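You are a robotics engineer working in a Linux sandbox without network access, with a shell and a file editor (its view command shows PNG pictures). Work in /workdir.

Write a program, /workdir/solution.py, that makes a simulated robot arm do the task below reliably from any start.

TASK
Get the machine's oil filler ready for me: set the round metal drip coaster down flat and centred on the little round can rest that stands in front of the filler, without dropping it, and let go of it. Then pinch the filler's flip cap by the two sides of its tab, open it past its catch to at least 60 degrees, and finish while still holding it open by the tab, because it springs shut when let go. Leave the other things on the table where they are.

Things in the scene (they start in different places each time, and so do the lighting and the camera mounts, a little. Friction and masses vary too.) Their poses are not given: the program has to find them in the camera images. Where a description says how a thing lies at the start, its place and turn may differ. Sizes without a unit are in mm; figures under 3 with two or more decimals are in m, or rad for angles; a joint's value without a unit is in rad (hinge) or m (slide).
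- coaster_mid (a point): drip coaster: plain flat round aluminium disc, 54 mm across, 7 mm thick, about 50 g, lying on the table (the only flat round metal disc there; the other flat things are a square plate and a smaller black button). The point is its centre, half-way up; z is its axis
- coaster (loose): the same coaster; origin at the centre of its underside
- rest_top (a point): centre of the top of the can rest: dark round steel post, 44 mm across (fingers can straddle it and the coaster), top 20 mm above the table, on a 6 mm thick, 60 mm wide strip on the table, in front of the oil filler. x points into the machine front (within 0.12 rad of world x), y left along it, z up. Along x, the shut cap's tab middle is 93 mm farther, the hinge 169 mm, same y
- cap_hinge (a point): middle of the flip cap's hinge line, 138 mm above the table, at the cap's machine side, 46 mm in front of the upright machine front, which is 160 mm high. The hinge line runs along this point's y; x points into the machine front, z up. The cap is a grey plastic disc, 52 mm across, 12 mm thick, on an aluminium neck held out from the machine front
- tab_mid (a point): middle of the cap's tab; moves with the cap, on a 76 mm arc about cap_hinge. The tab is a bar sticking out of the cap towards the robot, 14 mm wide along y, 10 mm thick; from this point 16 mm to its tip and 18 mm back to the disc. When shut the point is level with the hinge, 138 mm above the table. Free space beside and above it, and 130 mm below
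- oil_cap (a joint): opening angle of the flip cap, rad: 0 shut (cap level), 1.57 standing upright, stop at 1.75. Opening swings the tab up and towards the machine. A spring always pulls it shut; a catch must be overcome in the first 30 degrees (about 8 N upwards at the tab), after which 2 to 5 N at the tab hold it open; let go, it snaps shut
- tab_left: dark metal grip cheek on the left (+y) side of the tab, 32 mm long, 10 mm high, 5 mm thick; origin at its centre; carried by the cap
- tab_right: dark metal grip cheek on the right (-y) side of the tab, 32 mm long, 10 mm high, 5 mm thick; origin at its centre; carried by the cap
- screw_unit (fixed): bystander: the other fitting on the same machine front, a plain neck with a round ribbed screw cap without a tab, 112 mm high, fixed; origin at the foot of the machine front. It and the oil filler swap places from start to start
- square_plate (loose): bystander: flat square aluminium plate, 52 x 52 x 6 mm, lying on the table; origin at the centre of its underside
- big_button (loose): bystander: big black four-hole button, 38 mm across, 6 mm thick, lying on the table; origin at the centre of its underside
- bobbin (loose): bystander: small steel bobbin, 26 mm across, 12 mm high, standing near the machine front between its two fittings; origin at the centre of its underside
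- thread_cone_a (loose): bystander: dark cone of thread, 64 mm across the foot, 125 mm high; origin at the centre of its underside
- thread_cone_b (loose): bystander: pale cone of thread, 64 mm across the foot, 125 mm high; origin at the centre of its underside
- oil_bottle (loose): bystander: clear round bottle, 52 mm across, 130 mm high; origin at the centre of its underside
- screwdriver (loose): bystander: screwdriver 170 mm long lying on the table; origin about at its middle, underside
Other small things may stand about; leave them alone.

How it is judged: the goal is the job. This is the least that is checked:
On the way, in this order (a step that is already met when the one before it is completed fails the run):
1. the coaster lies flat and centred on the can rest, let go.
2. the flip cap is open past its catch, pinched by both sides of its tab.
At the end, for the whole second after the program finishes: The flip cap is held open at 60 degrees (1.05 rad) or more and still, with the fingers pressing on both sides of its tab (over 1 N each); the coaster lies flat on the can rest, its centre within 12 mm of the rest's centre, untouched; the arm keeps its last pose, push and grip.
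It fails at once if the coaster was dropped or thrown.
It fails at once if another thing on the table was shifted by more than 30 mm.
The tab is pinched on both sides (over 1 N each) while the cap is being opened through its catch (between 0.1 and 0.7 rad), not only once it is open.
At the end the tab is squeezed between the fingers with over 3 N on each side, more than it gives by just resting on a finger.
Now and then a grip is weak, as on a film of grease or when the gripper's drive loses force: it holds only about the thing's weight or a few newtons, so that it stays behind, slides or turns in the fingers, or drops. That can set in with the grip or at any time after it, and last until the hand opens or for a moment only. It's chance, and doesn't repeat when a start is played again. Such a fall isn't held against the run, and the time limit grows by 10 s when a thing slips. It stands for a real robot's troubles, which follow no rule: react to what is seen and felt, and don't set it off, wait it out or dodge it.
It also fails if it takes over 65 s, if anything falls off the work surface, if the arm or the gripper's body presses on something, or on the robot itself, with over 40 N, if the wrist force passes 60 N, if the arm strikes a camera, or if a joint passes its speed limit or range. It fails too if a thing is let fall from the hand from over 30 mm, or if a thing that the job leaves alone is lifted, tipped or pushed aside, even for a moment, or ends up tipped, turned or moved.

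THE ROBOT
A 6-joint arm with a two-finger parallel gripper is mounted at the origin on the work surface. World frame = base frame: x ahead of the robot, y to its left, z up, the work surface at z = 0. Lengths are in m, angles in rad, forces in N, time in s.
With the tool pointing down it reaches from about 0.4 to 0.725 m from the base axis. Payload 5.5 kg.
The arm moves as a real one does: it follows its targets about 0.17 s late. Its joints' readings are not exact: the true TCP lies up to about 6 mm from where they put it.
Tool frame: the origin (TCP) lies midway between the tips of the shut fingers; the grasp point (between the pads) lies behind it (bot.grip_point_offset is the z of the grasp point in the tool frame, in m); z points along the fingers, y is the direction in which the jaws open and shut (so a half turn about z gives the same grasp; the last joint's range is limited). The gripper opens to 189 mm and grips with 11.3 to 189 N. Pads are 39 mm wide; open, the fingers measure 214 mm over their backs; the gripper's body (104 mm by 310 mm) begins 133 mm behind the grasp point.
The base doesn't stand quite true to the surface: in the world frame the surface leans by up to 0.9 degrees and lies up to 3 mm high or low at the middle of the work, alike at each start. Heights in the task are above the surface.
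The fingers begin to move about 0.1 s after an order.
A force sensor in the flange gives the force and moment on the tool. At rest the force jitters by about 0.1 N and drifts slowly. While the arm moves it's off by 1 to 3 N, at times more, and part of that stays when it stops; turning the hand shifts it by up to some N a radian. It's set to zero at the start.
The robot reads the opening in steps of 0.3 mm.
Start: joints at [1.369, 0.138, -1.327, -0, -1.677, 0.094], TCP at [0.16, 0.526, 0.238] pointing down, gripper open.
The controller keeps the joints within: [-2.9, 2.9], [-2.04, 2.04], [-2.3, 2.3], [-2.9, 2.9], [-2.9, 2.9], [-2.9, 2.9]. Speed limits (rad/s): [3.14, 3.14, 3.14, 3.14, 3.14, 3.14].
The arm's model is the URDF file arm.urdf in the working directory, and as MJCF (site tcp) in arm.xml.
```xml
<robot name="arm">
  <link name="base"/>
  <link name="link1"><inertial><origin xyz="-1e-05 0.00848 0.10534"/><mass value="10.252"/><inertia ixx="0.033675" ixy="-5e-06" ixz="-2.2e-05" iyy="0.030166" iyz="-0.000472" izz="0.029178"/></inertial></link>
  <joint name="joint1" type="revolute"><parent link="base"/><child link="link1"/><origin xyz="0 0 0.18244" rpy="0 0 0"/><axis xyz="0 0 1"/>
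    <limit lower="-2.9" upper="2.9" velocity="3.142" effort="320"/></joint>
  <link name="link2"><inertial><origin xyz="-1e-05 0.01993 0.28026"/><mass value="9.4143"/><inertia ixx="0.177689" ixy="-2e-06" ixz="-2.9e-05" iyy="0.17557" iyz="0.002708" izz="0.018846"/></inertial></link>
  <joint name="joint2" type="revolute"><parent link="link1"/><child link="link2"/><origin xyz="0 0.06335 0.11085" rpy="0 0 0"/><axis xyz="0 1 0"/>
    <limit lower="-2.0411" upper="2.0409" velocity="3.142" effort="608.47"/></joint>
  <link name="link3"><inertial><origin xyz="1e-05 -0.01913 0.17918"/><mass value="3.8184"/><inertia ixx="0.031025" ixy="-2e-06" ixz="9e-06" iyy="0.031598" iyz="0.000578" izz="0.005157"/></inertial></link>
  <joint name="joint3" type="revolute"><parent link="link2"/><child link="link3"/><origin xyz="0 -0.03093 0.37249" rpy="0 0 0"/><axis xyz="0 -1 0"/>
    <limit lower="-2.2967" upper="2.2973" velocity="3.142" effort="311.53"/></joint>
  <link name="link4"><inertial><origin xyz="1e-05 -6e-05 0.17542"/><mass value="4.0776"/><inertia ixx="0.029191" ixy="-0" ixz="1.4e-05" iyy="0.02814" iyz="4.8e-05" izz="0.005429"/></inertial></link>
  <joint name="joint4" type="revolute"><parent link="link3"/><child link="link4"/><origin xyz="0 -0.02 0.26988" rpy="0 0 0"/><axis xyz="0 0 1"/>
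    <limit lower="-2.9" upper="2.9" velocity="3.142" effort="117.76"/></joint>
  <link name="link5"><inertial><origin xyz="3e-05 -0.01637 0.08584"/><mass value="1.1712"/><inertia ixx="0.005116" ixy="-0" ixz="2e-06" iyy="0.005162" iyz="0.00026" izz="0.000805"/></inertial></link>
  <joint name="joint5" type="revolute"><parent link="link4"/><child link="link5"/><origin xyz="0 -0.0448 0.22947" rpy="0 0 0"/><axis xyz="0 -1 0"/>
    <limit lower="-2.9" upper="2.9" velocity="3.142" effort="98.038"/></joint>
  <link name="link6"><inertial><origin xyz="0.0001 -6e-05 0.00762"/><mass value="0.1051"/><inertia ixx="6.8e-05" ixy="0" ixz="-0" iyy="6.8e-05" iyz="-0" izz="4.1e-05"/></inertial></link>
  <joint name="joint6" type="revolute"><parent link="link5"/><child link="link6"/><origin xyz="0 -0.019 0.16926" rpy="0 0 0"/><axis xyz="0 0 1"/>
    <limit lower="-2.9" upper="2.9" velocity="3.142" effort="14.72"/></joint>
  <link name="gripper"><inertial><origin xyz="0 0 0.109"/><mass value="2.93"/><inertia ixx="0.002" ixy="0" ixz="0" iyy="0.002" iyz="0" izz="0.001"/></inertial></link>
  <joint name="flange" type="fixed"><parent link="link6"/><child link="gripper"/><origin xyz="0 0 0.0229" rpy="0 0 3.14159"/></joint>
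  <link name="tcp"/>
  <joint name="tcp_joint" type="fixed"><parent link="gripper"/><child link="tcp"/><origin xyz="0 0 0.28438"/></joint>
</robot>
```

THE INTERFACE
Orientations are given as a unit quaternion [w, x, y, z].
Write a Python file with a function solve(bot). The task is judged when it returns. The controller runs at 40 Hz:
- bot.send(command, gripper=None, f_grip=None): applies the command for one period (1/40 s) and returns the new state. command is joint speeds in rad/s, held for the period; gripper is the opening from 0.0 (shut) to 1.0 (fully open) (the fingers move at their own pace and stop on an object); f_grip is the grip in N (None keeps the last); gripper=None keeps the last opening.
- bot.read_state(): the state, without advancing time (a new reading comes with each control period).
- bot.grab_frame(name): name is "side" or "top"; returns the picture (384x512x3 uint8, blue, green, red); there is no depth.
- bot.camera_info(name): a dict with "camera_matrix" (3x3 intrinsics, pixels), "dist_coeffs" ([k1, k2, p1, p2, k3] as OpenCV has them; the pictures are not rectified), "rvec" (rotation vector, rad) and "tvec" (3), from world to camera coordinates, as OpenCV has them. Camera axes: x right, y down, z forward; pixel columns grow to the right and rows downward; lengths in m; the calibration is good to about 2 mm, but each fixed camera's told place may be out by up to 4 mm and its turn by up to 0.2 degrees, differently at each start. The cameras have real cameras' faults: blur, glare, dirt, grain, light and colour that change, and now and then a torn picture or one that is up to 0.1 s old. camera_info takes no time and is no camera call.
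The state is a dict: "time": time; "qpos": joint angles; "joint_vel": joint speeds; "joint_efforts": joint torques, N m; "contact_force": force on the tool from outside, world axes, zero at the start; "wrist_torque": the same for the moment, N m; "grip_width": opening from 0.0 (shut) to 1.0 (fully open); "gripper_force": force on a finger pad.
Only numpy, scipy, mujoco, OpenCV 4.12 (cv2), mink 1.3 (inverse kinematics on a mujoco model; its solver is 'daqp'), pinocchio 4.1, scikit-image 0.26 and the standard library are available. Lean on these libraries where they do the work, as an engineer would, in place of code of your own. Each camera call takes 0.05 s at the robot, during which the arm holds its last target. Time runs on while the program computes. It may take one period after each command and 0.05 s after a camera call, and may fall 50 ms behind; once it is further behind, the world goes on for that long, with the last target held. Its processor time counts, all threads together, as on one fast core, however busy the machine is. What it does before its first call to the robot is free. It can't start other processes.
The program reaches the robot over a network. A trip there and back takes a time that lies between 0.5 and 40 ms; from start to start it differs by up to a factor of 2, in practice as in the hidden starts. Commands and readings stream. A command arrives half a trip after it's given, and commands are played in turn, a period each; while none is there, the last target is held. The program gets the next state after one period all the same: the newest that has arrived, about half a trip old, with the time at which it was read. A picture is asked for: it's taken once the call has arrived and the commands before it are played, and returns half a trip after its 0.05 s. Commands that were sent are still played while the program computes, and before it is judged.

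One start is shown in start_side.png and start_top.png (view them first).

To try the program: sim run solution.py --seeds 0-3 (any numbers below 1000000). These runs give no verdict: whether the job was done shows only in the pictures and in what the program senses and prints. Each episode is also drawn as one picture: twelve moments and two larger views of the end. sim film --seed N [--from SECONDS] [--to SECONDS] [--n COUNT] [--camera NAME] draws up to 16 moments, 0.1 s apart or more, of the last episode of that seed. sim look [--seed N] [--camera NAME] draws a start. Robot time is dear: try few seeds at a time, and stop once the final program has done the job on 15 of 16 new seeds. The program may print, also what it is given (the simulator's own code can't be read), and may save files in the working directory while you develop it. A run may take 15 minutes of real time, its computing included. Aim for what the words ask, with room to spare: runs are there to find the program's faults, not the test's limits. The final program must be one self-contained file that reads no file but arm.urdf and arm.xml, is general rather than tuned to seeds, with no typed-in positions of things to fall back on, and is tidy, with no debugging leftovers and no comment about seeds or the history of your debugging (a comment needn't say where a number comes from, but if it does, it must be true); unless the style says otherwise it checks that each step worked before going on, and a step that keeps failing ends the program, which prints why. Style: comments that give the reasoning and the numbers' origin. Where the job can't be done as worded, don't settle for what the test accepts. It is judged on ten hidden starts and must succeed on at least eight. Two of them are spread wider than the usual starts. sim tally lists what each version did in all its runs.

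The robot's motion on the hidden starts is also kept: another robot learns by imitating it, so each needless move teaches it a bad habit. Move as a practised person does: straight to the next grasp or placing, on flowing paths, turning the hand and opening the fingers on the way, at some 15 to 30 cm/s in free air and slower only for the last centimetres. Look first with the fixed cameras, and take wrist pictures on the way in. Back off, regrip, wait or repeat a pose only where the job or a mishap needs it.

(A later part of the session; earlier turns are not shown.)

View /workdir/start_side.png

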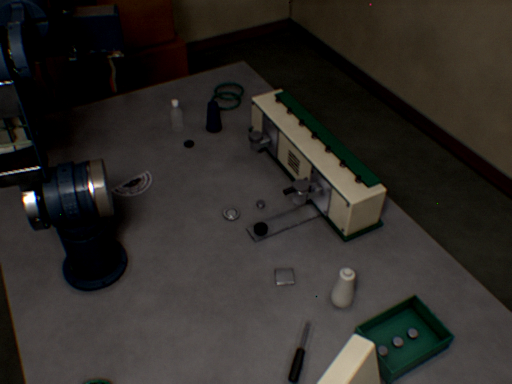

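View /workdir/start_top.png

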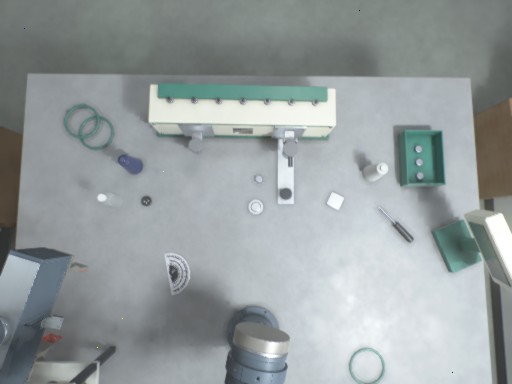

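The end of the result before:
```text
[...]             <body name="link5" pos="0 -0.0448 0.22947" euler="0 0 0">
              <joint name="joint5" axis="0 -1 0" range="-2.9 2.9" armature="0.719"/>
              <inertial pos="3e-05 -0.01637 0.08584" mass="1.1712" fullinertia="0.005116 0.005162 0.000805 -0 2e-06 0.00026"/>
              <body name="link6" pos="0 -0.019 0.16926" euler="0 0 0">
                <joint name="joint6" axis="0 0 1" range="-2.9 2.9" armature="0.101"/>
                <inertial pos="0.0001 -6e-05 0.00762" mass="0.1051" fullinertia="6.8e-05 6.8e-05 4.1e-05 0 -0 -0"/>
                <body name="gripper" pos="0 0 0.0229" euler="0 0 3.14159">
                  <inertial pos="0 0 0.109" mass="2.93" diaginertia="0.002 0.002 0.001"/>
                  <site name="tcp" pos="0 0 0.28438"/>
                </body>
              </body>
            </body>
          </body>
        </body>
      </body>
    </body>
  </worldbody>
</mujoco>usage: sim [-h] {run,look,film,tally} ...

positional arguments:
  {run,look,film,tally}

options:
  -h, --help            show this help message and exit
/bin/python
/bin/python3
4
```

```bash
cd /workdir; for c in run look film tally; do sim $c --help; done; ls pics; python -c "import cv2,mujoco,mink;print(cv2.__version__,mujoco.__version__)"; python -c "import matplotlib; print('mpl')"
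python -c "
import cv2
for n in ['side','top']:
    i=cv2.imread(f'start_{n}.png'); 
    c=i[110:310,170:400] if n=='side' else i[70:240,140:370]
    if n=='side': c=(255*(c/255.)**0.6).astype('uint8')
    cv2.imwrite(f'/tmp/{n}_z.png',cv2.resize(c,None,fx=5,fy=5,interpolation=cv2.INTER_CUBIC))
"
```

View /tmp/side_z.png

View /tmp/top_z.png

```text
usage: sim run [-h] [--seeds SEEDS] [--film] program

positional arguments:
  program

options:
  -h, --help     show this help message and exit
  --seeds SEEDS
  --film
usage: sim look [-h] [--seed SEED] [--camera CAMERA]

options:
  -h, --help       show this help message and exit
  --seed SEED
  --camera CAMERA
usage: sim film [-h] [--seed SEED] [--from START] [--to STOP] [--n N]
                [--camera CAMERA]

options:
  -h, --help       show this help message and exit
  --seed SEED
  --from START
  --to STOP
  --n N
  --camera CAMERA
usage: sim tally [-h] [program]

positional arguments:
  program

options:
  -h, --help  show this help message and exit
4.12.0 3.10.0
Traceback (most recent call last):
  File "<string>", line 1, in <module>
    import matplotlib; print('mpl')
    ^^^^^^^^^^^^^^^^^
ModuleNotFoundError: No module named 'matplotlib'
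```

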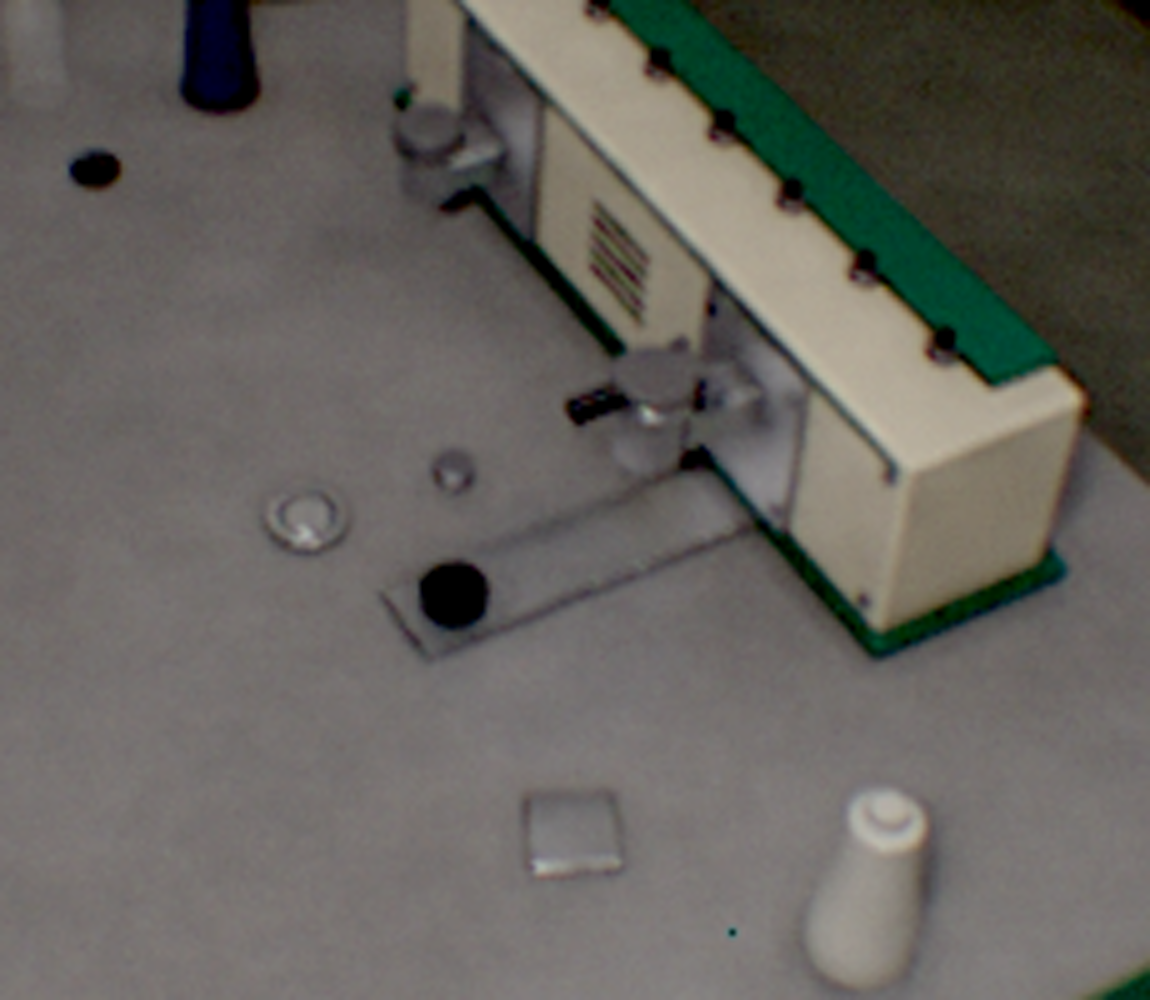

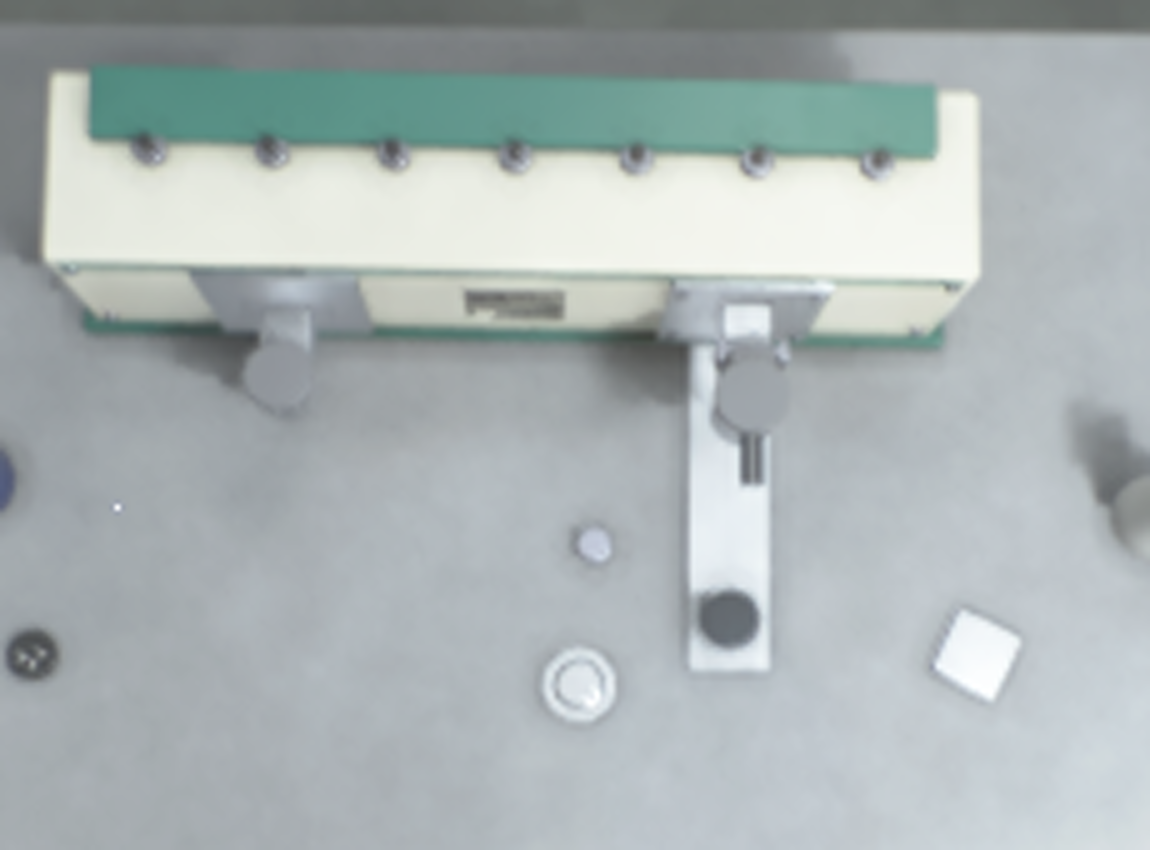

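```bash
cd /workdir; mkdir -p dev data; cat > dev/cap.py <<'E'
import numpy as np, pickle, os, time
def solve(bot):
    d={}
    for n in ['top','side']:
        d[n+'_info']=bot.camera_info(n)
        d[n]=[bot.grab_frame(n) for _ in range(4)]
    d['state']=bot.read_state()
    k=len([f for f in os.listdir('/workdir/data') if f.startswith('cap')])
    fn='/workdir/data/cap_%d.pkl'%int(abs(d['top_info']['tvec'][0])*1e7)
    pickle.dump(d,open(fn,'wb'))
    print(fn, d['top_info'],d['side_info'],d['state'],bot.grip_point_offset,[a for a in dir(bot) if a[0]!='_'])
E
time sim run dev/cap.py --seeds 0-1; ls data pics
```

```text
seed 0: ran (1.73 s)
  peaks (forces smoothed over 0.04 s; joint_speed as a share of its limit): {'wrist_N': 0.07, 'joint_speed': 0.0}
  printed:
    /workdir/data/cap_2873.pkl {'camera_matrix': array([[340.856,   0.   , 255.568],
           [  0.   , 340.856, 191.656],
           [  0.   ,   0.   ,   1.   ]]), 'dist_coeffs': array([0., 0., 0., 0., 0.]), 'rvec': array([ 2.15560922, -2.16729958,  0.14470044]), 'tvec': array([2.87380694e-04, 5.06841320e-01, 1.18148698e+00])} {'camera_matrix': array([[484.8       ,   0.        , 248.82266667],
           [  0.        , 484.256     , 178.32666667],
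           [  0.        ,   0.        ,   1.        ]]), 'dist_coeffs': array([0., 0., 0., 0., 0.]), 'rvec': array([ 2.2804697 , -0.53121412,  0.25341242]), 'tvec': array([-0.44901976,  0.22277018,  1.42459347])} {'time': 0.4333, 'qpos': array([ 1.36860013e+00,  1.37977031e-01, -1.32780118e+00,  9.89899175e-05,
           -1.67671040e+00,  9.35988391e-02]), 'joint_vel': array([-2.94542574e-04,  1.59425322e-04, -4.62022534e-06, -2.83481884e-04,
            5.78967813e-04,  8.76221011e-04]), 'joint_efforts': array([ 5.17966202e-01, -5.31913986e+01,  5.22523668e+01, -2.48659922e+00,
            1.30369231e-01, -7.77978786e-03]), 'contact_force': array([-0.10544745,  0.00355723, -0.02684765]), 'wrist_torque': array([-0.00410965,  0.00623287, -0.00117315]), 'gripper_force': 0.0, 'grip_width': 1.000392448027153} -0.0115 ['MotionError', 'camera_info', 'grab_frame', 'grip_point_offset', 'read_state', 'send']
seed 1: ran (1.72 s)
  peaks (forces smoothed over 0.04 s; joint_speed as a share of its limit): {'wrist_N': 0.07, 'joint_speed': 0.0}
  printed:
    /workdir/data/cap_200576.pkl {'camera_matrix': array([[340.856,   0.   , 255.568],
           [  0.   , 340.856, 191.656],
           [  0.   ,   0.   ,   1.   ]]), 'dist_coeffs': array([0., 0., 0., 0., 0.]), 'rvec': array([ 2.13361681, -2.17631366,  0.15072507]), 'tvec': array([0.02005764, 0.50518751, 1.20116718])} {'camera_matrix': array([[484.8       ,   0.        , 248.82266667],
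           [  0.        , 484.256     , 178.32666667],
           [  0.        ,   0.        ,   1.        ]]), 'dist_coeffs': array([0., 0., 0., 0., 0.]), 'rvec': array([ 2.27699443, -0.57401833,  0.2328527 ]), 'tvec': array([-0.43248055,  0.24534633,  1.42741666])} {'time': 0.425, 'qpos': array([ 1.36859144e+00,  1.37984919e-01, -1.32780012e+00,  9.99696342e-05,
           -1.67671009e+00,  9.36055674e-02]), 'joint_vel': array([ 0.00040508,  0.00066183,  0.0001362 ,  0.00054065, -0.00104127,
            0.00166284]), 'joint_efforts': array([ 5.05951784e-01, -5.32001943e+01,  5.22039076e+01, -2.48743336e+00,
            1.26527739e-01,  2.15122132e-03]), 'contact_force': array([-0.06595171,  0.15885179, -0.28605469]), 'wrist_torque': array([-0.00426064,  0.00047079, -0.00518661]), 'gripper_force': 0.0, 'grip_width': 1.000392448027153} -0.0115 ['MotionError', 'camera_info', 'grab_frame', 'grip_point_offset', 'read_state', 'send']
2 run
data:
cap_200576.pkl
cap_2873.pkl

pics:

real	0m3.712s
user	0m0.028s
sys	0m0.004s
```

```bash
cd /workdir; rm data/*; sed -i "s/    print(fn.*/    print(fn)/" dev/cap.py; for s in $(seq 0 23); do sim run dev/cap.py --seeds $s >/dev/null; mv data/cap_*.pkl data/s$s.pkl; done; ls data pics
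cat > dev/mont.py <<'E'
import pickle,cv2,numpy as np,sys
for cam in ['top','side']:
  for g in range(2):
    ims=[]
    for s in range(g*12,g*12+12):
        d=pickle.load(open(f'data/s{s}.pkl','rb')); i=d[cam][0].copy()
        cv2.putText(i,str(s),(5,20),0,.7,(0,0,255),2); ims.append(i)
    cv2.imwrite(f'/tmp/m_{cam}{g}.png',np.vstack([np.hstack(ims[k*4:k*4+4]) for k in range(3)]))
E
python dev/mont.py
```

View /tmp/m_top0.png

View /tmp/m_side0.png

View /tmp/m_top1.png

```text
data:
s0.pkl
s1.pkl
s10.pkl
s11.pkl
s12.pkl
s13.pkl
s14.pkl
s15.pkl
s16.pkl
s17.pkl
s18.pkl
s19.pkl
s2.pkl
s20.pkl
s21.pkl
s22.pkl
s23.pkl
s3.pkl
s4.pkl
s5.pkl
s6.pkl
s7.pkl
s8.pkl
s9.pkl

pics:
```

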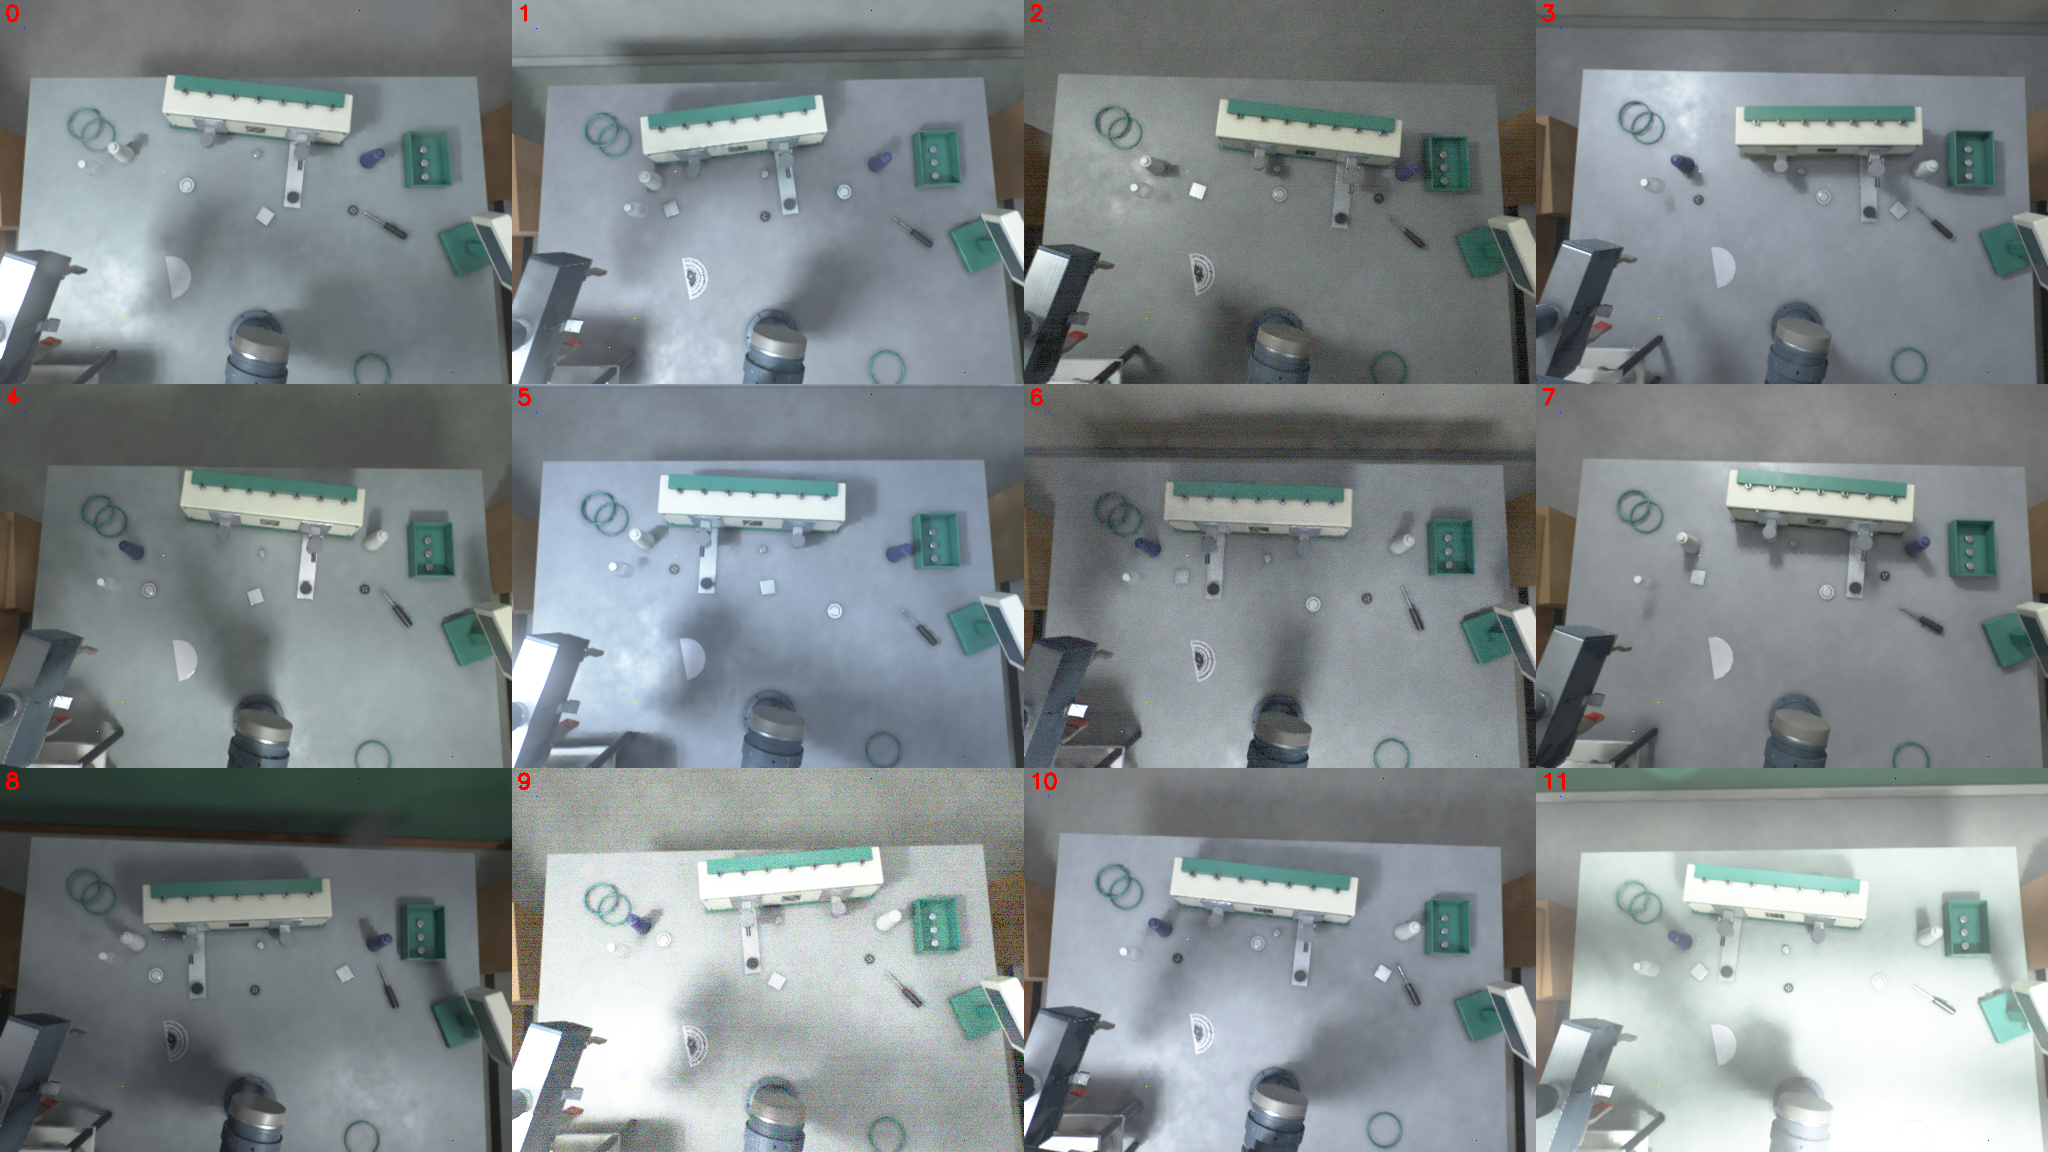

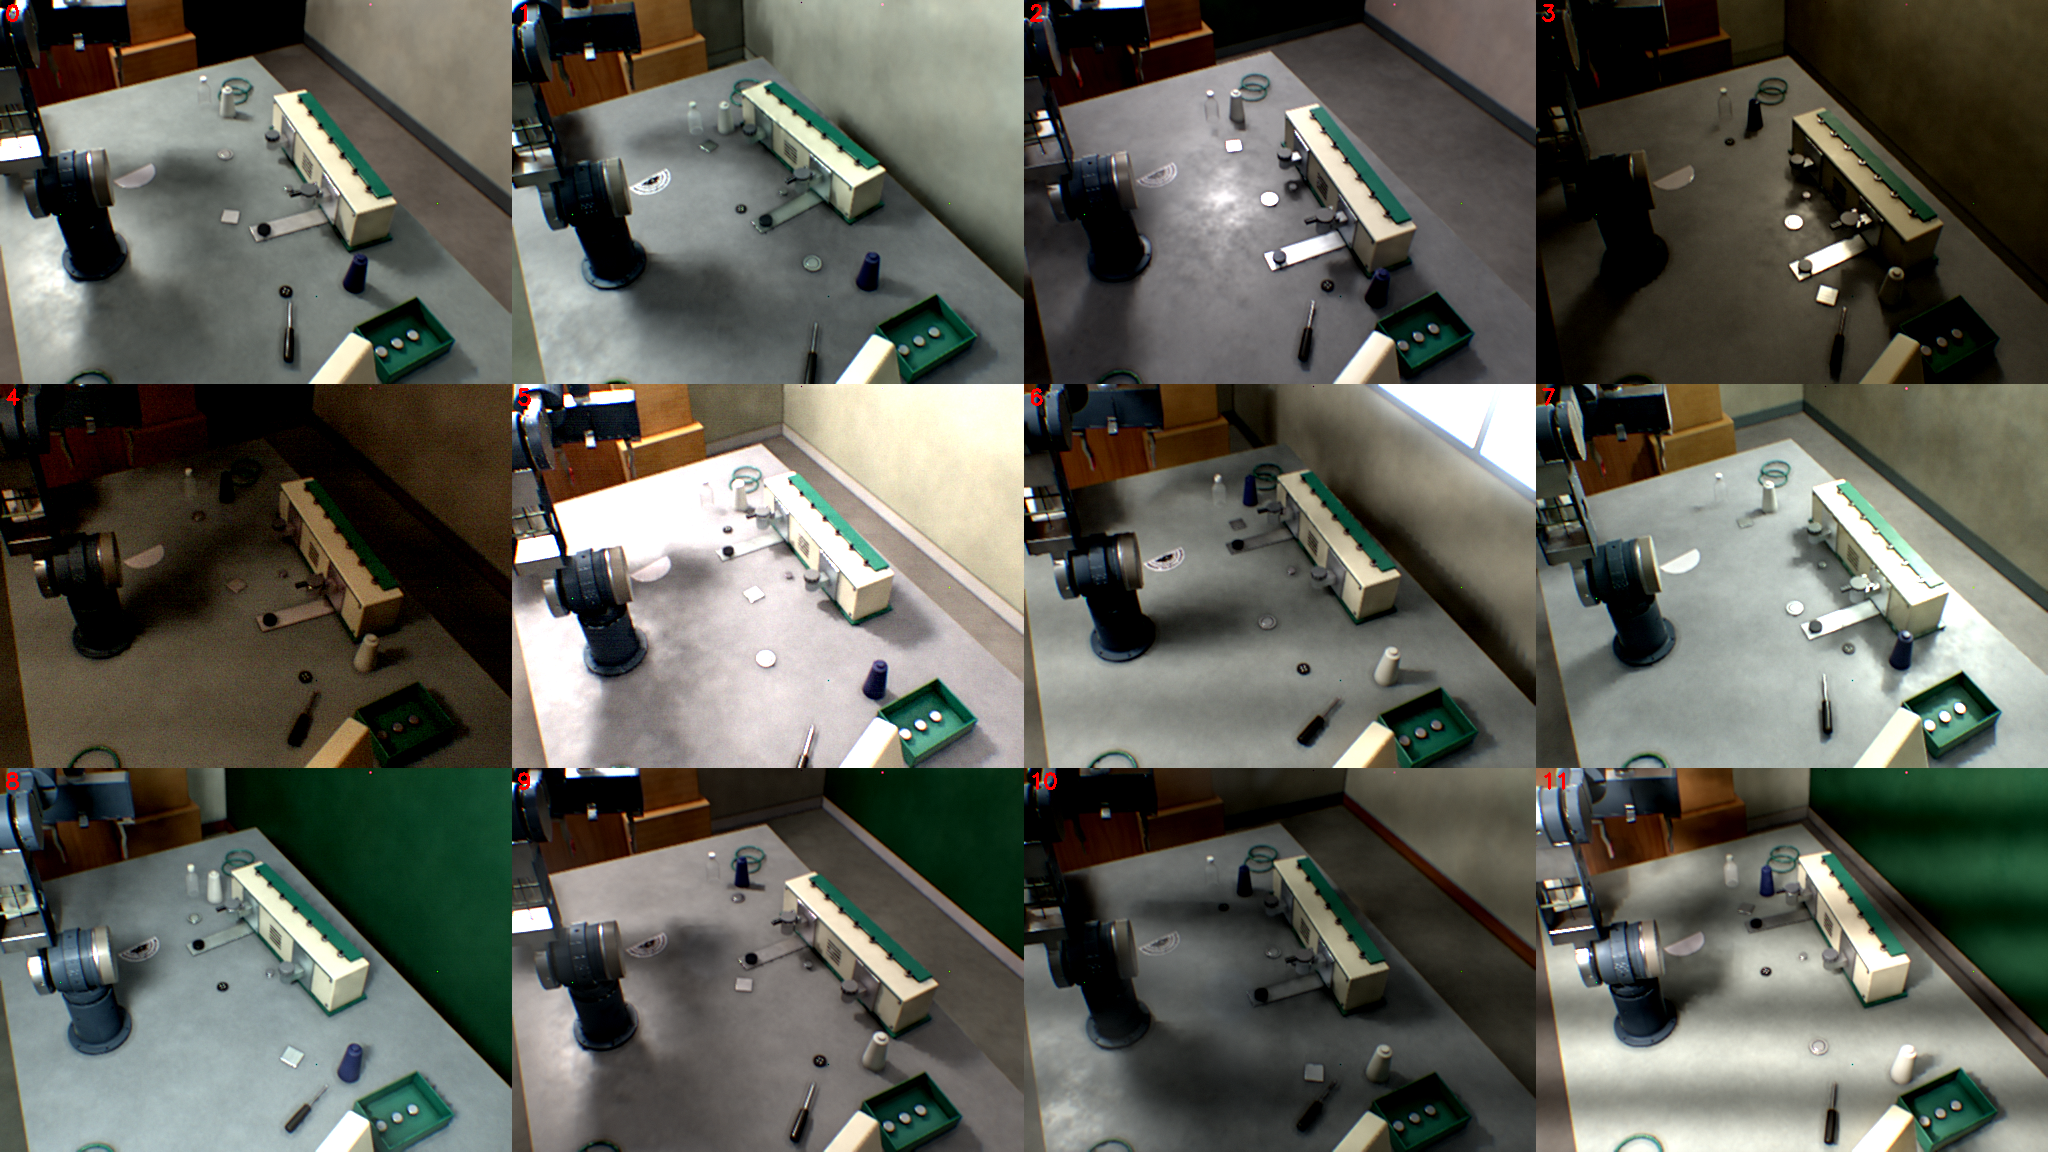

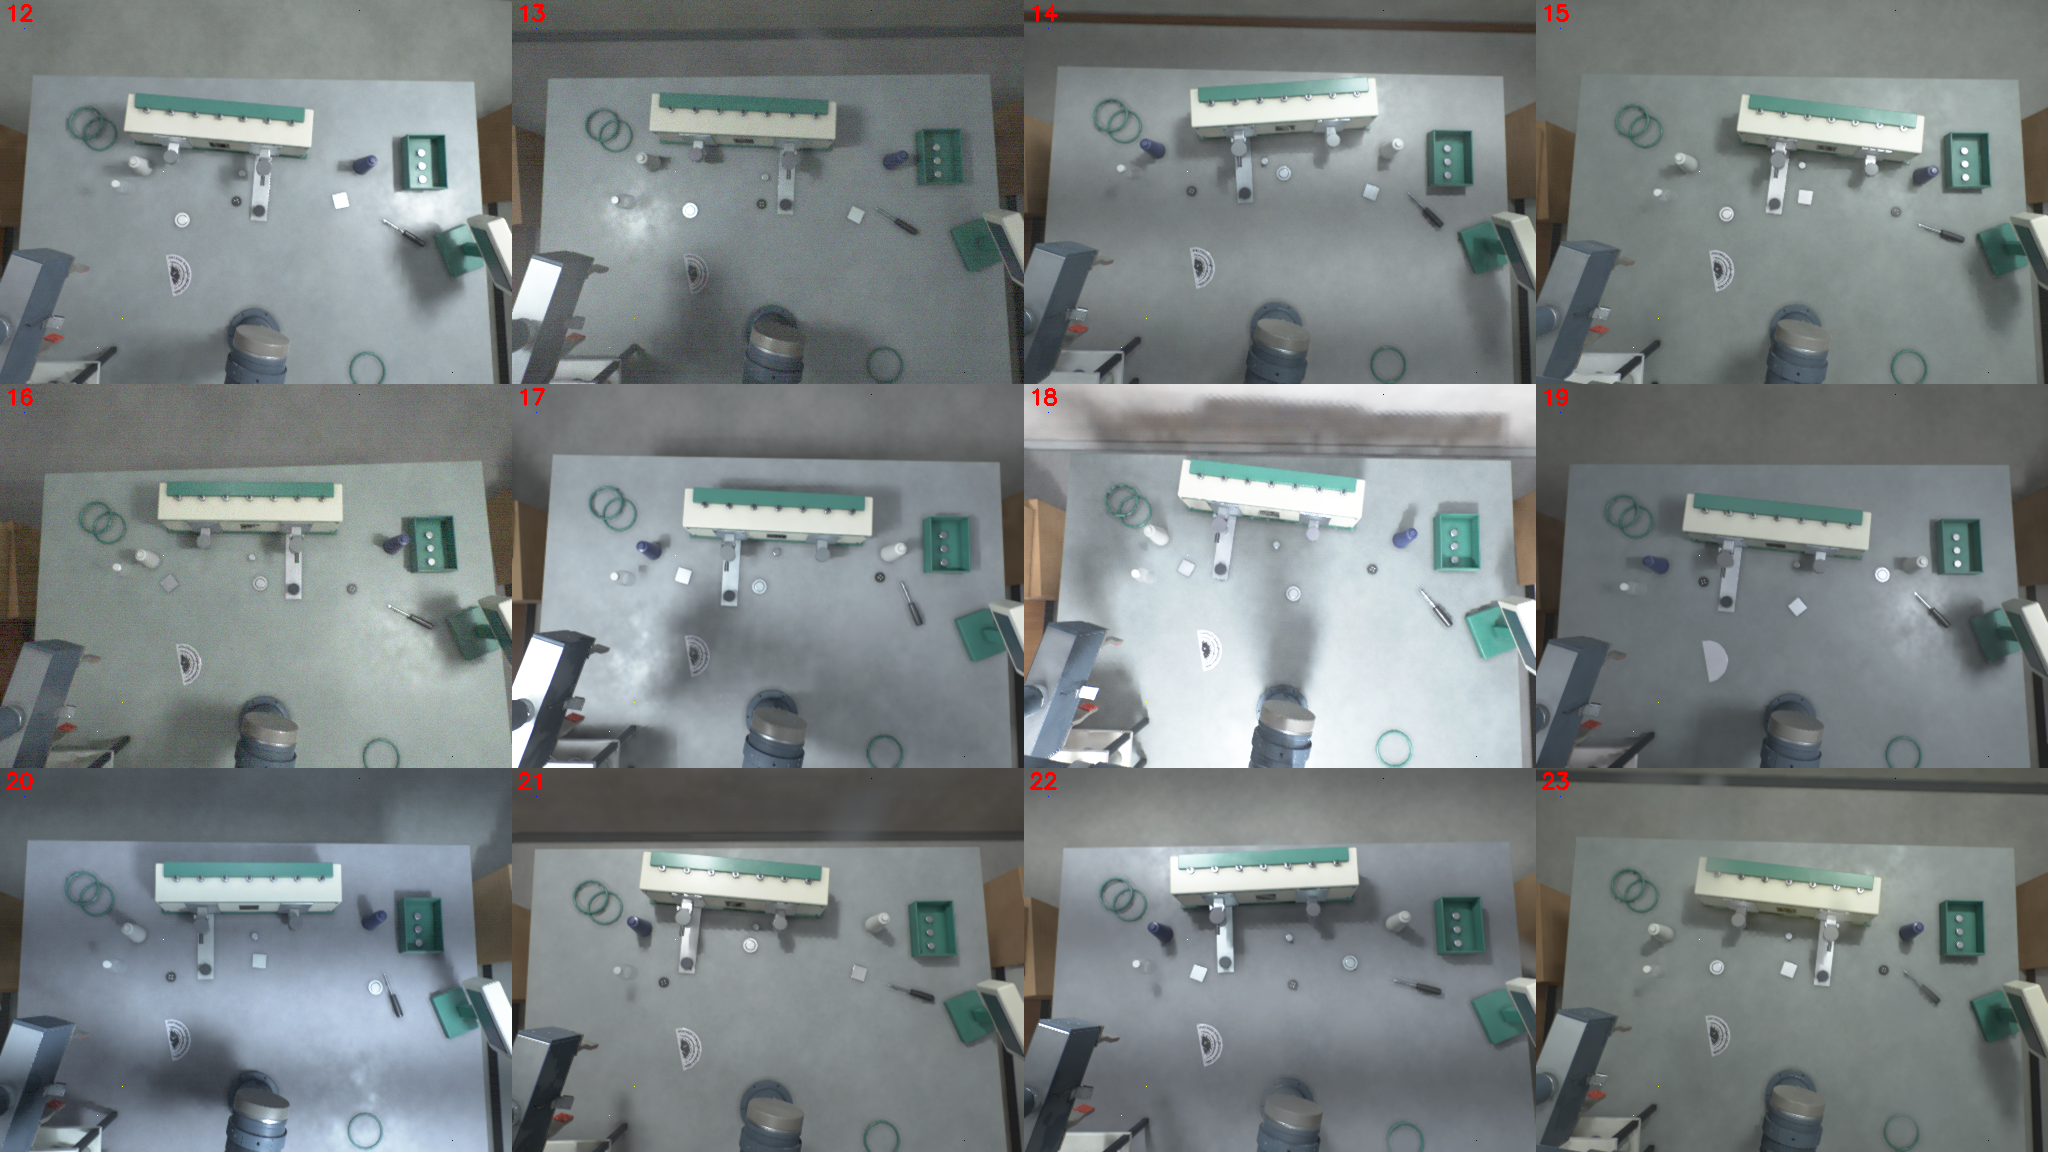

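```bash
cd /workdir; cat > dev/u.py <<'E'
import pickle,cv2,numpy as np
def load(s): return pickle.load(open(f'/workdir/data/s{s}.pkl','rb'))
def proj(info,P):
    R=cv2.Rodrigues(info['rvec'])[0]; c=P@R.T+info['tvec']; K=info['camera_matrix']
    return np.stack([K[0,0]*c[...,0]/c[...,2]+K[0,2],K[1,1]*c[...,1]/c[...,2]+K[1,2]],-1)
def ortho(img,info,z,x0=.3,x1=.95,y0=-.6,y1=.6,res=.001):
    X,Y=np.meshgrid(np.arange(x1,x0,-res),np.arange(y1,y0,-res),indexing='ij')
    uv=proj(info,np.stack([X,Y,np.full_like(X,z)],-1)).astype('f4')
    return cv2.remap(img,uv[...,0],uv[...,1],cv2.INTER_CUBIC)
def campos(info):
    R=cv2.Rodrigues(info['rvec'])[0]; return -R.T@info['tvec']
E
cat > /tmp/a.py <<'E'
import sys; sys.path.insert(0,'/workdir/dev')
from u import *
for s in range(6):
    d=load(s); print(campos(d['top_info']).round(3),campos(d['side_info']).round(3), d['top_info']['dist_coeffs'],d['side_info']['dist_coeffs'],[round(float(f.mean()),1) for f in d['top']+d['side']])
rows=[]
for s in [7,10]:
    d=load(s)
    r=[]
    for c in ['top','side']:
        i=np.mean(d[c],0).astype('f4'); o=ortho(i,d[c+'_info'],0.007,y0=-.5,y1=.5)
        r.append(np.clip(255*(np.clip(o,0,255)/np.percentile(o,99.5))**.8,0,255).astype('u1'))
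    rows.append(np.hstack(r))
cv2.imwrite('/tmp/o.png',np.vstack(rows))
E
python /tmp/a.py; sim look --seed 7 --camera foo; sim look --seed 7
```

View /tmp/o.png

```text
[0.356 0.009 1.235] [-0.013 -0.981  1.148] [0. 0. 0. 0. 0.] [0. 0. 0. 0. 0.] [135.0, 135.0, 135.0, 135.0, 99.6, 85.8, 99.6, 99.6]
[0.341 0.019 1.258] [-0.014 -0.966  1.162] [0. 0. 0. 0. 0.] [0. 0. 0. 0. 0.] [138.1, 138.1, 138.1, 138.1, 104.4, 107.9, 101.2, 96.2]
[0.351 0.037 1.261] [-0.019 -0.963  1.184] [0. 0. 0. 0. 0.] [0. 0. 0. 0. 0.] [108.3, 108.2, 109.0, 108.1, 83.4, 83.1, 83.4, 83.4]
[0.364 0.02  1.262] [-0.034 -0.959  1.148] [0. 0. 0. 0. 0.] [0. 0. 0. 0. 0.] [125.8, 125.9, 125.7, 125.9, 36.8, 41.3, 51.0, 49.5]
[0.342 0.006 1.262] [ 0.002 -0.993  1.177] [0. 0. 0. 0. 0.] [0. 0. 0. 0. 0.] [116.8, 116.0, 118.3, 116.2, 35.4, 43.8, 44.9, 43.8]
[0.35  0.032 1.249] [-0.03  -0.969  1.167] [0. 0. 0. 0. 0.] [0. 0. 0. 0. 0.] [148.5, 148.5, 148.5, 148.5, 172.8, 172.0, 172.8, 178.5]
picture: /workdir/pics/look_2.png
refused: cameras: side, top
```

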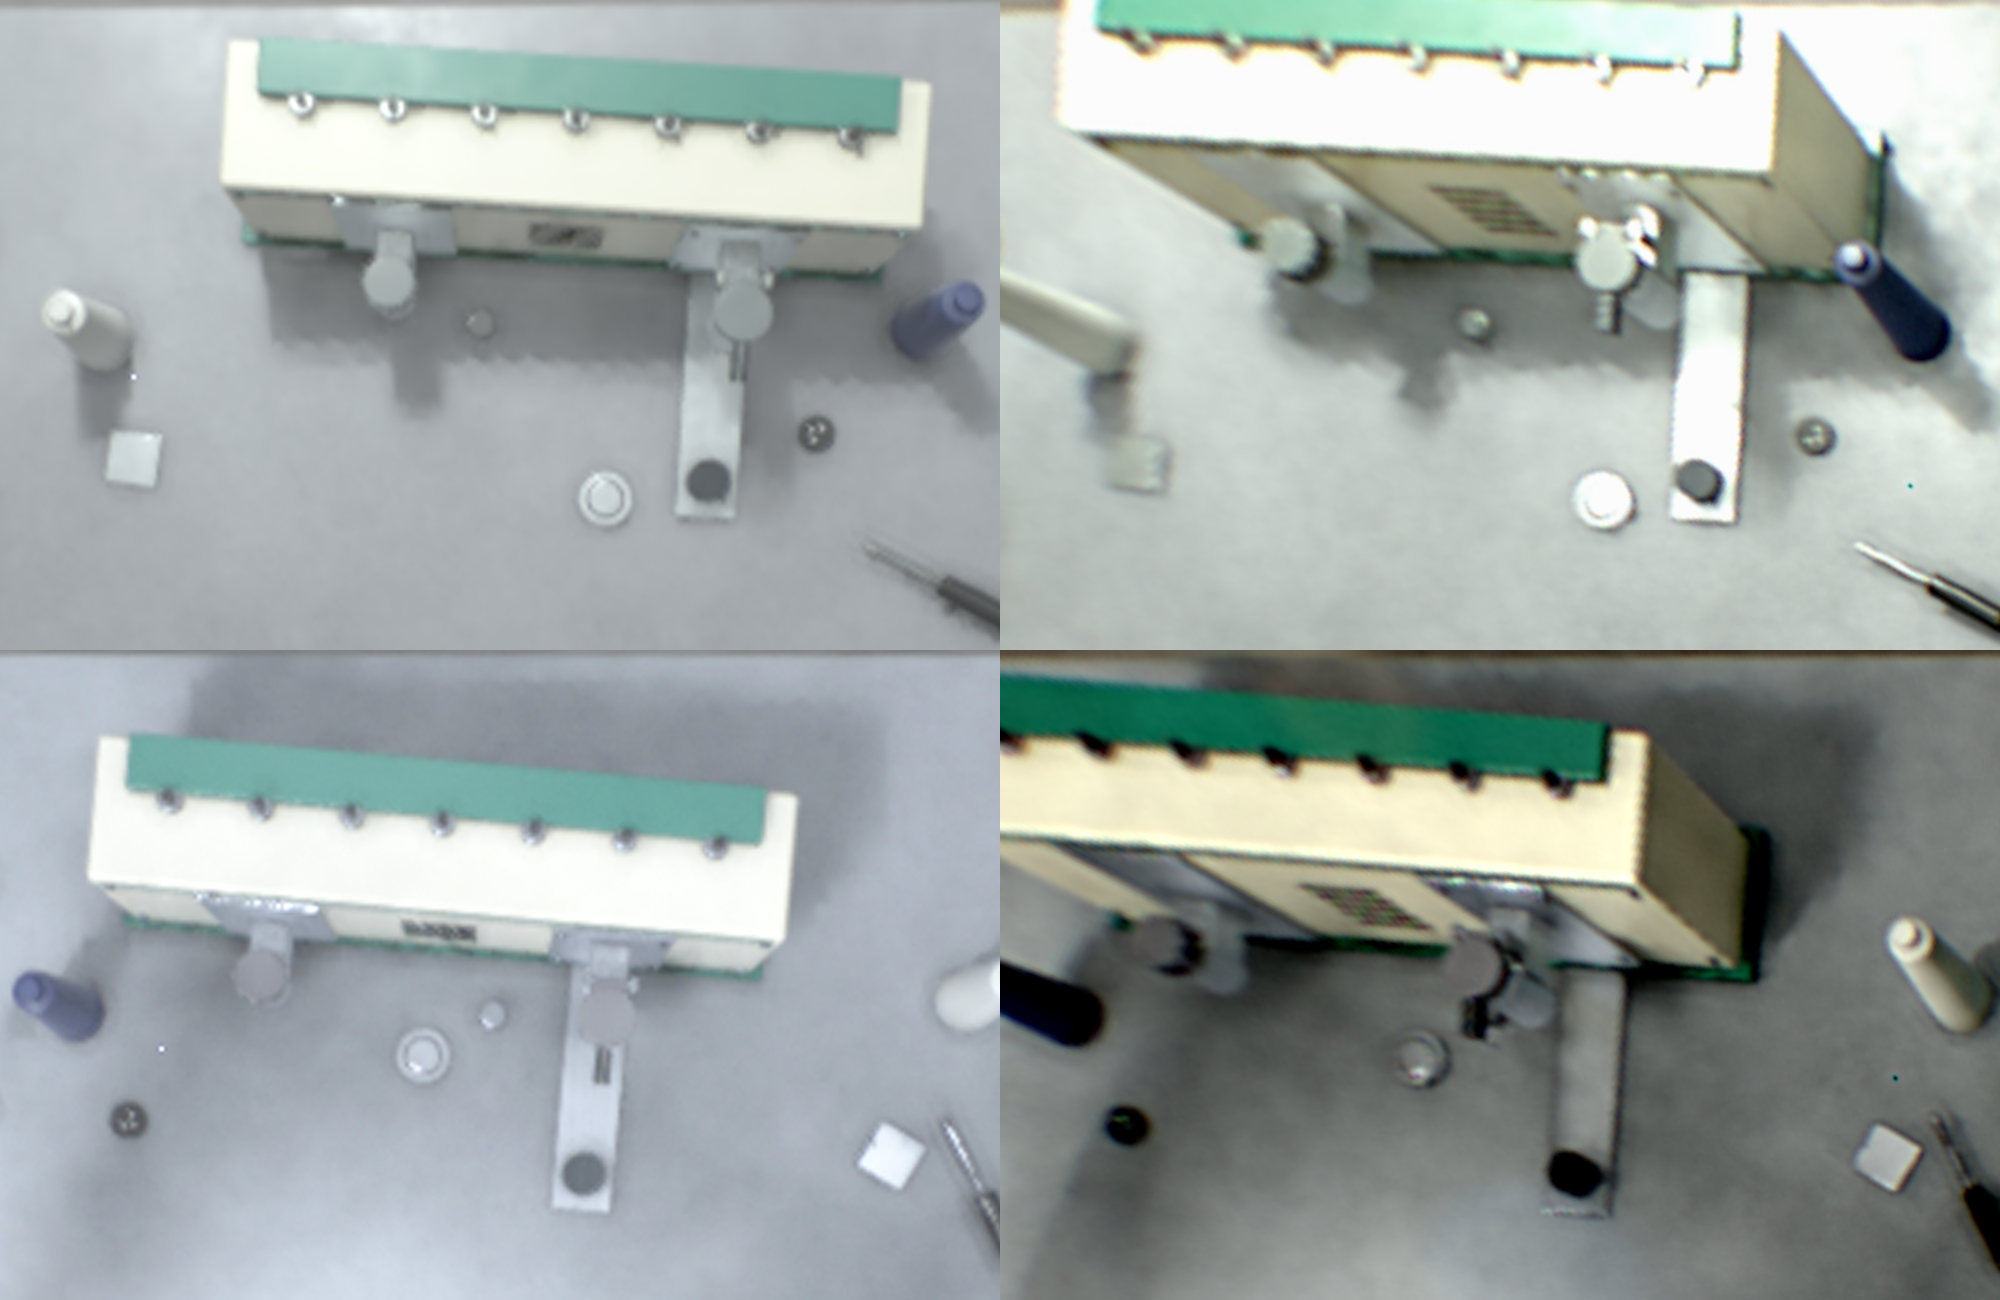

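```bash
cd /workdir; cat > dev/probe.py <<'E'
import numpy as np, pickle, mujoco
from scipy.spatial.transform import Rotation as Ro, Slerp
m=mujoco.MjModel.from_xml_path('arm.xml'); d=mujoco.MjData(m)
def fk(q):
    d.qpos[:]=q; mujoco.mj_kinematics(m,d); mujoco.mj_comPos(m,d)
    return d.site_xpos[0].copy(), d.site_xmat[0].reshape(3,3).copy()
def ik(q,p,R):
    q=q.copy()
    for _ in range(5):
        a,B=fk(q); J=np.zeros((6,6)); mujoco.mj_jacSite(m,d,J[:3],J[3:],0)
        q+=np.linalg.solve(J,np.r_[p-a,Ro.from_matrix(R@B.T).as_rotvec()])
    return q
def down(yaw): return Ro.from_euler('z',yaw).as_matrix()@np.diag([-1.,1,-1])
def solve(bot):
    s=bot.read_state(); S={'q':s['qpos'].copy()}; log=[]; pics={}
    print(fk(S['q']))
    def step(p,R,g=None,f=None):
        q=ik(S['q'],p,R); s=bot.send((q-S['q'])*40,g,f); S['q']=q
        log.append(dict(s,qc=q,pc=p.copy(),p=fk(s['qpos'])[0],g=g)); return s
    def move(p,R,T,g=None):
        a,A=fk(S['q']); sl=Slerp([0,1],Ro.from_matrix([A,R])); n=int(T*40)
        for i in range(1,n+1):
            u=i/n; u=u**3*(10-15*u+6*u*u); step(a+(np.array(p)-a)*u,sl(u).as_matrix(),g)
    def hold(T,g=None):
        a,A=fk(S['q'])
        for i in range(int(T*40)): step(a,A,g)
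    def pic(n):
        hold(.4); pics[n]=dict(q=bot.read_state()['qpos'],w=bot.read_state()['grip_width'],**{c:[bot.grab_frame(c) for _ in range(3)] for c in ['top','side']})
    def touch(v):
        hold(.4); a,A=fk(S['q']); f0=log[-1]['contact_force'][2]
        for i in range(200):
            a=a-[0,0,v/40]; s=step(a,A)
            if s['contact_force'][2]-f0>2.5: break
        print('touch',log[-1]['p'],a,len(log)); hold(.6); print(log[-1]['p'],log[-1]['contact_force'])
    move([.40,.15,.22],down(0),2.5,.42); pic('a')
    move([.40,.15,.015],down(0),1.5); touch(.01); move([.4,.15,.05],down(0),.6)
    move([.36,-.25,.2],down(0),2.2); pic('b')
    move([.36,-.25,.2],down(np.pi/2-.45),1.5); pic('c'); hold(1.2,0.07); pic('d'); hold(1,.42)
    move([.36,-.25,.015],down(0),1.8); touch(.015); move([.36,-.25,.05],down(0),.6)
    pickle.dump(dict(log=log,pics=pics,info={c:bot.camera_info(c) for c in ['top','side']}),open('/workdir/data/probe.pkl','wb'))
E
sim run dev/probe.py --seeds 7
```

```text
seed 7: stopped at 20.27 s: the force at the wrist passed 60 N (20.27 s)
  peaks (forces smoothed over 0.04 s; joint_speed as a share of its limit): {'wrist_N': 60.47, 'joint_speed': 0.66}
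  printed:
    (array([0.16022403, 0.5259412 , 0.23802746]), array([[ 2.91491357e-01,  9.56573423e-01, -2.75034285e-04],
           [ 9.56573025e-01, -2.91491487e-01, -8.72716130e-04],
           [-9.14987208e-04, -8.70116899e-06, -9.99999581e-01]]))
    touch [ 0.400309    0.15020159 -0.00443515] [ 0.4     0.15   -0.0065] 278
    [ 0.40031199  0.1501867  -0.00450771] [-13.0678915    2.00404039  45.46052426]
    touch [ 0.36007746 -0.250641   -0.00267762] [ 0.36     -0.25     -0.005625] 753
seed 7 drawn, picture: /workdir/pics/film_27_7.png
1 run
```

View /workdir/pics/film_27_7.png

```bash
cd /workdir; python - <<'E'
s=open('dev/probe.py').read()
s=s.replace("print('touch',log[-1]['p'],a,len(log)); hold(.6);","print('touch',log[-1]['p'],a,len(log)); b=log[-1]['p']; step(np.array([a[0],a[1],b[2]+.001]),A); hold(.6);")
s=s.replace("move([.40,.15,.015]","move([.40,.15,.003]").replace("[.36,-.25,.015]","[.36,-.25,.005]")
open('dev/probe.py','w').write(s)
E
sim run dev/probe.py --seeds 12
```

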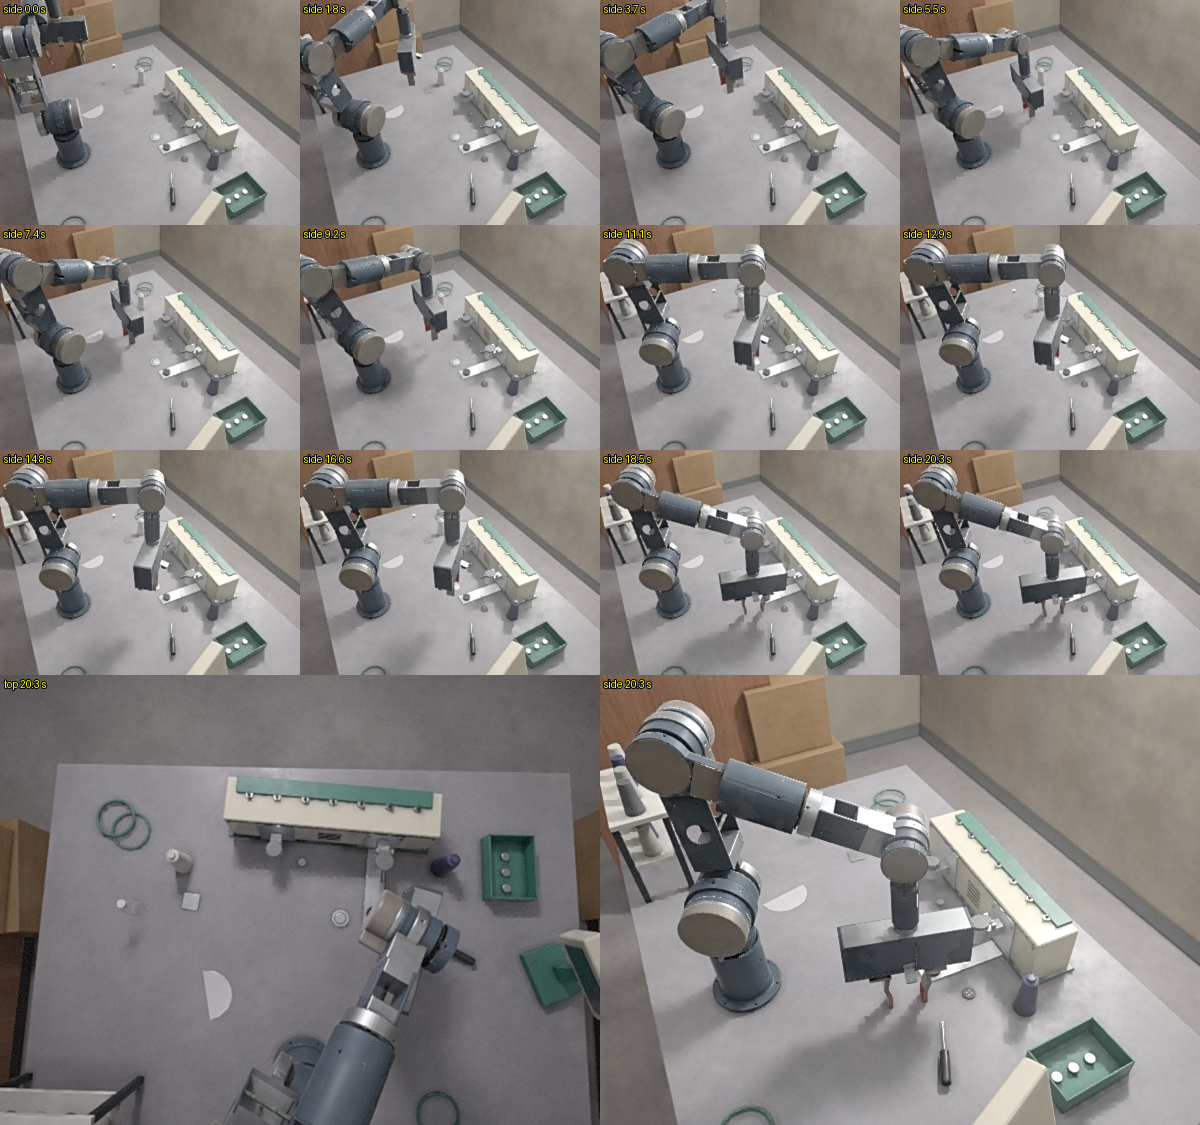

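```text
seed 12: ran (20.77 s)
  peaks (forces smoothed over 0.04 s; joint_speed as a share of its limit): {'wrist_N': 41.27, 'joint_speed': 0.66}
  printed:
    (array([0.1602149 , 0.52594401, 0.238026  ]), array([[ 2.91488476e-01,  9.56574298e-01, -2.83497143e-04],
           [ 9.56573902e-01, -2.91488613e-01, -8.70359552e-04],
           [-9.15199767e-04, -1.74861886e-05, -9.99999581e-01]]))
    touch [ 0.40031738  0.15019571 -0.00443182] [ 0.4     0.15   -0.0065] 230
    [ 0.40030302  0.15018083 -0.00446518] [-3.33643051  1.19206436 29.32347518]
    touch [ 0.36016597 -0.25048809 -0.00268515] [ 0.36   -0.25   -0.0055] 679
    [ 0.36016551 -0.25050109 -0.00269789] [-9.1693578   9.01425913 40.12225937]
seed 12 drawn, picture: /workdir/pics/film_28_12.png
1 run
```

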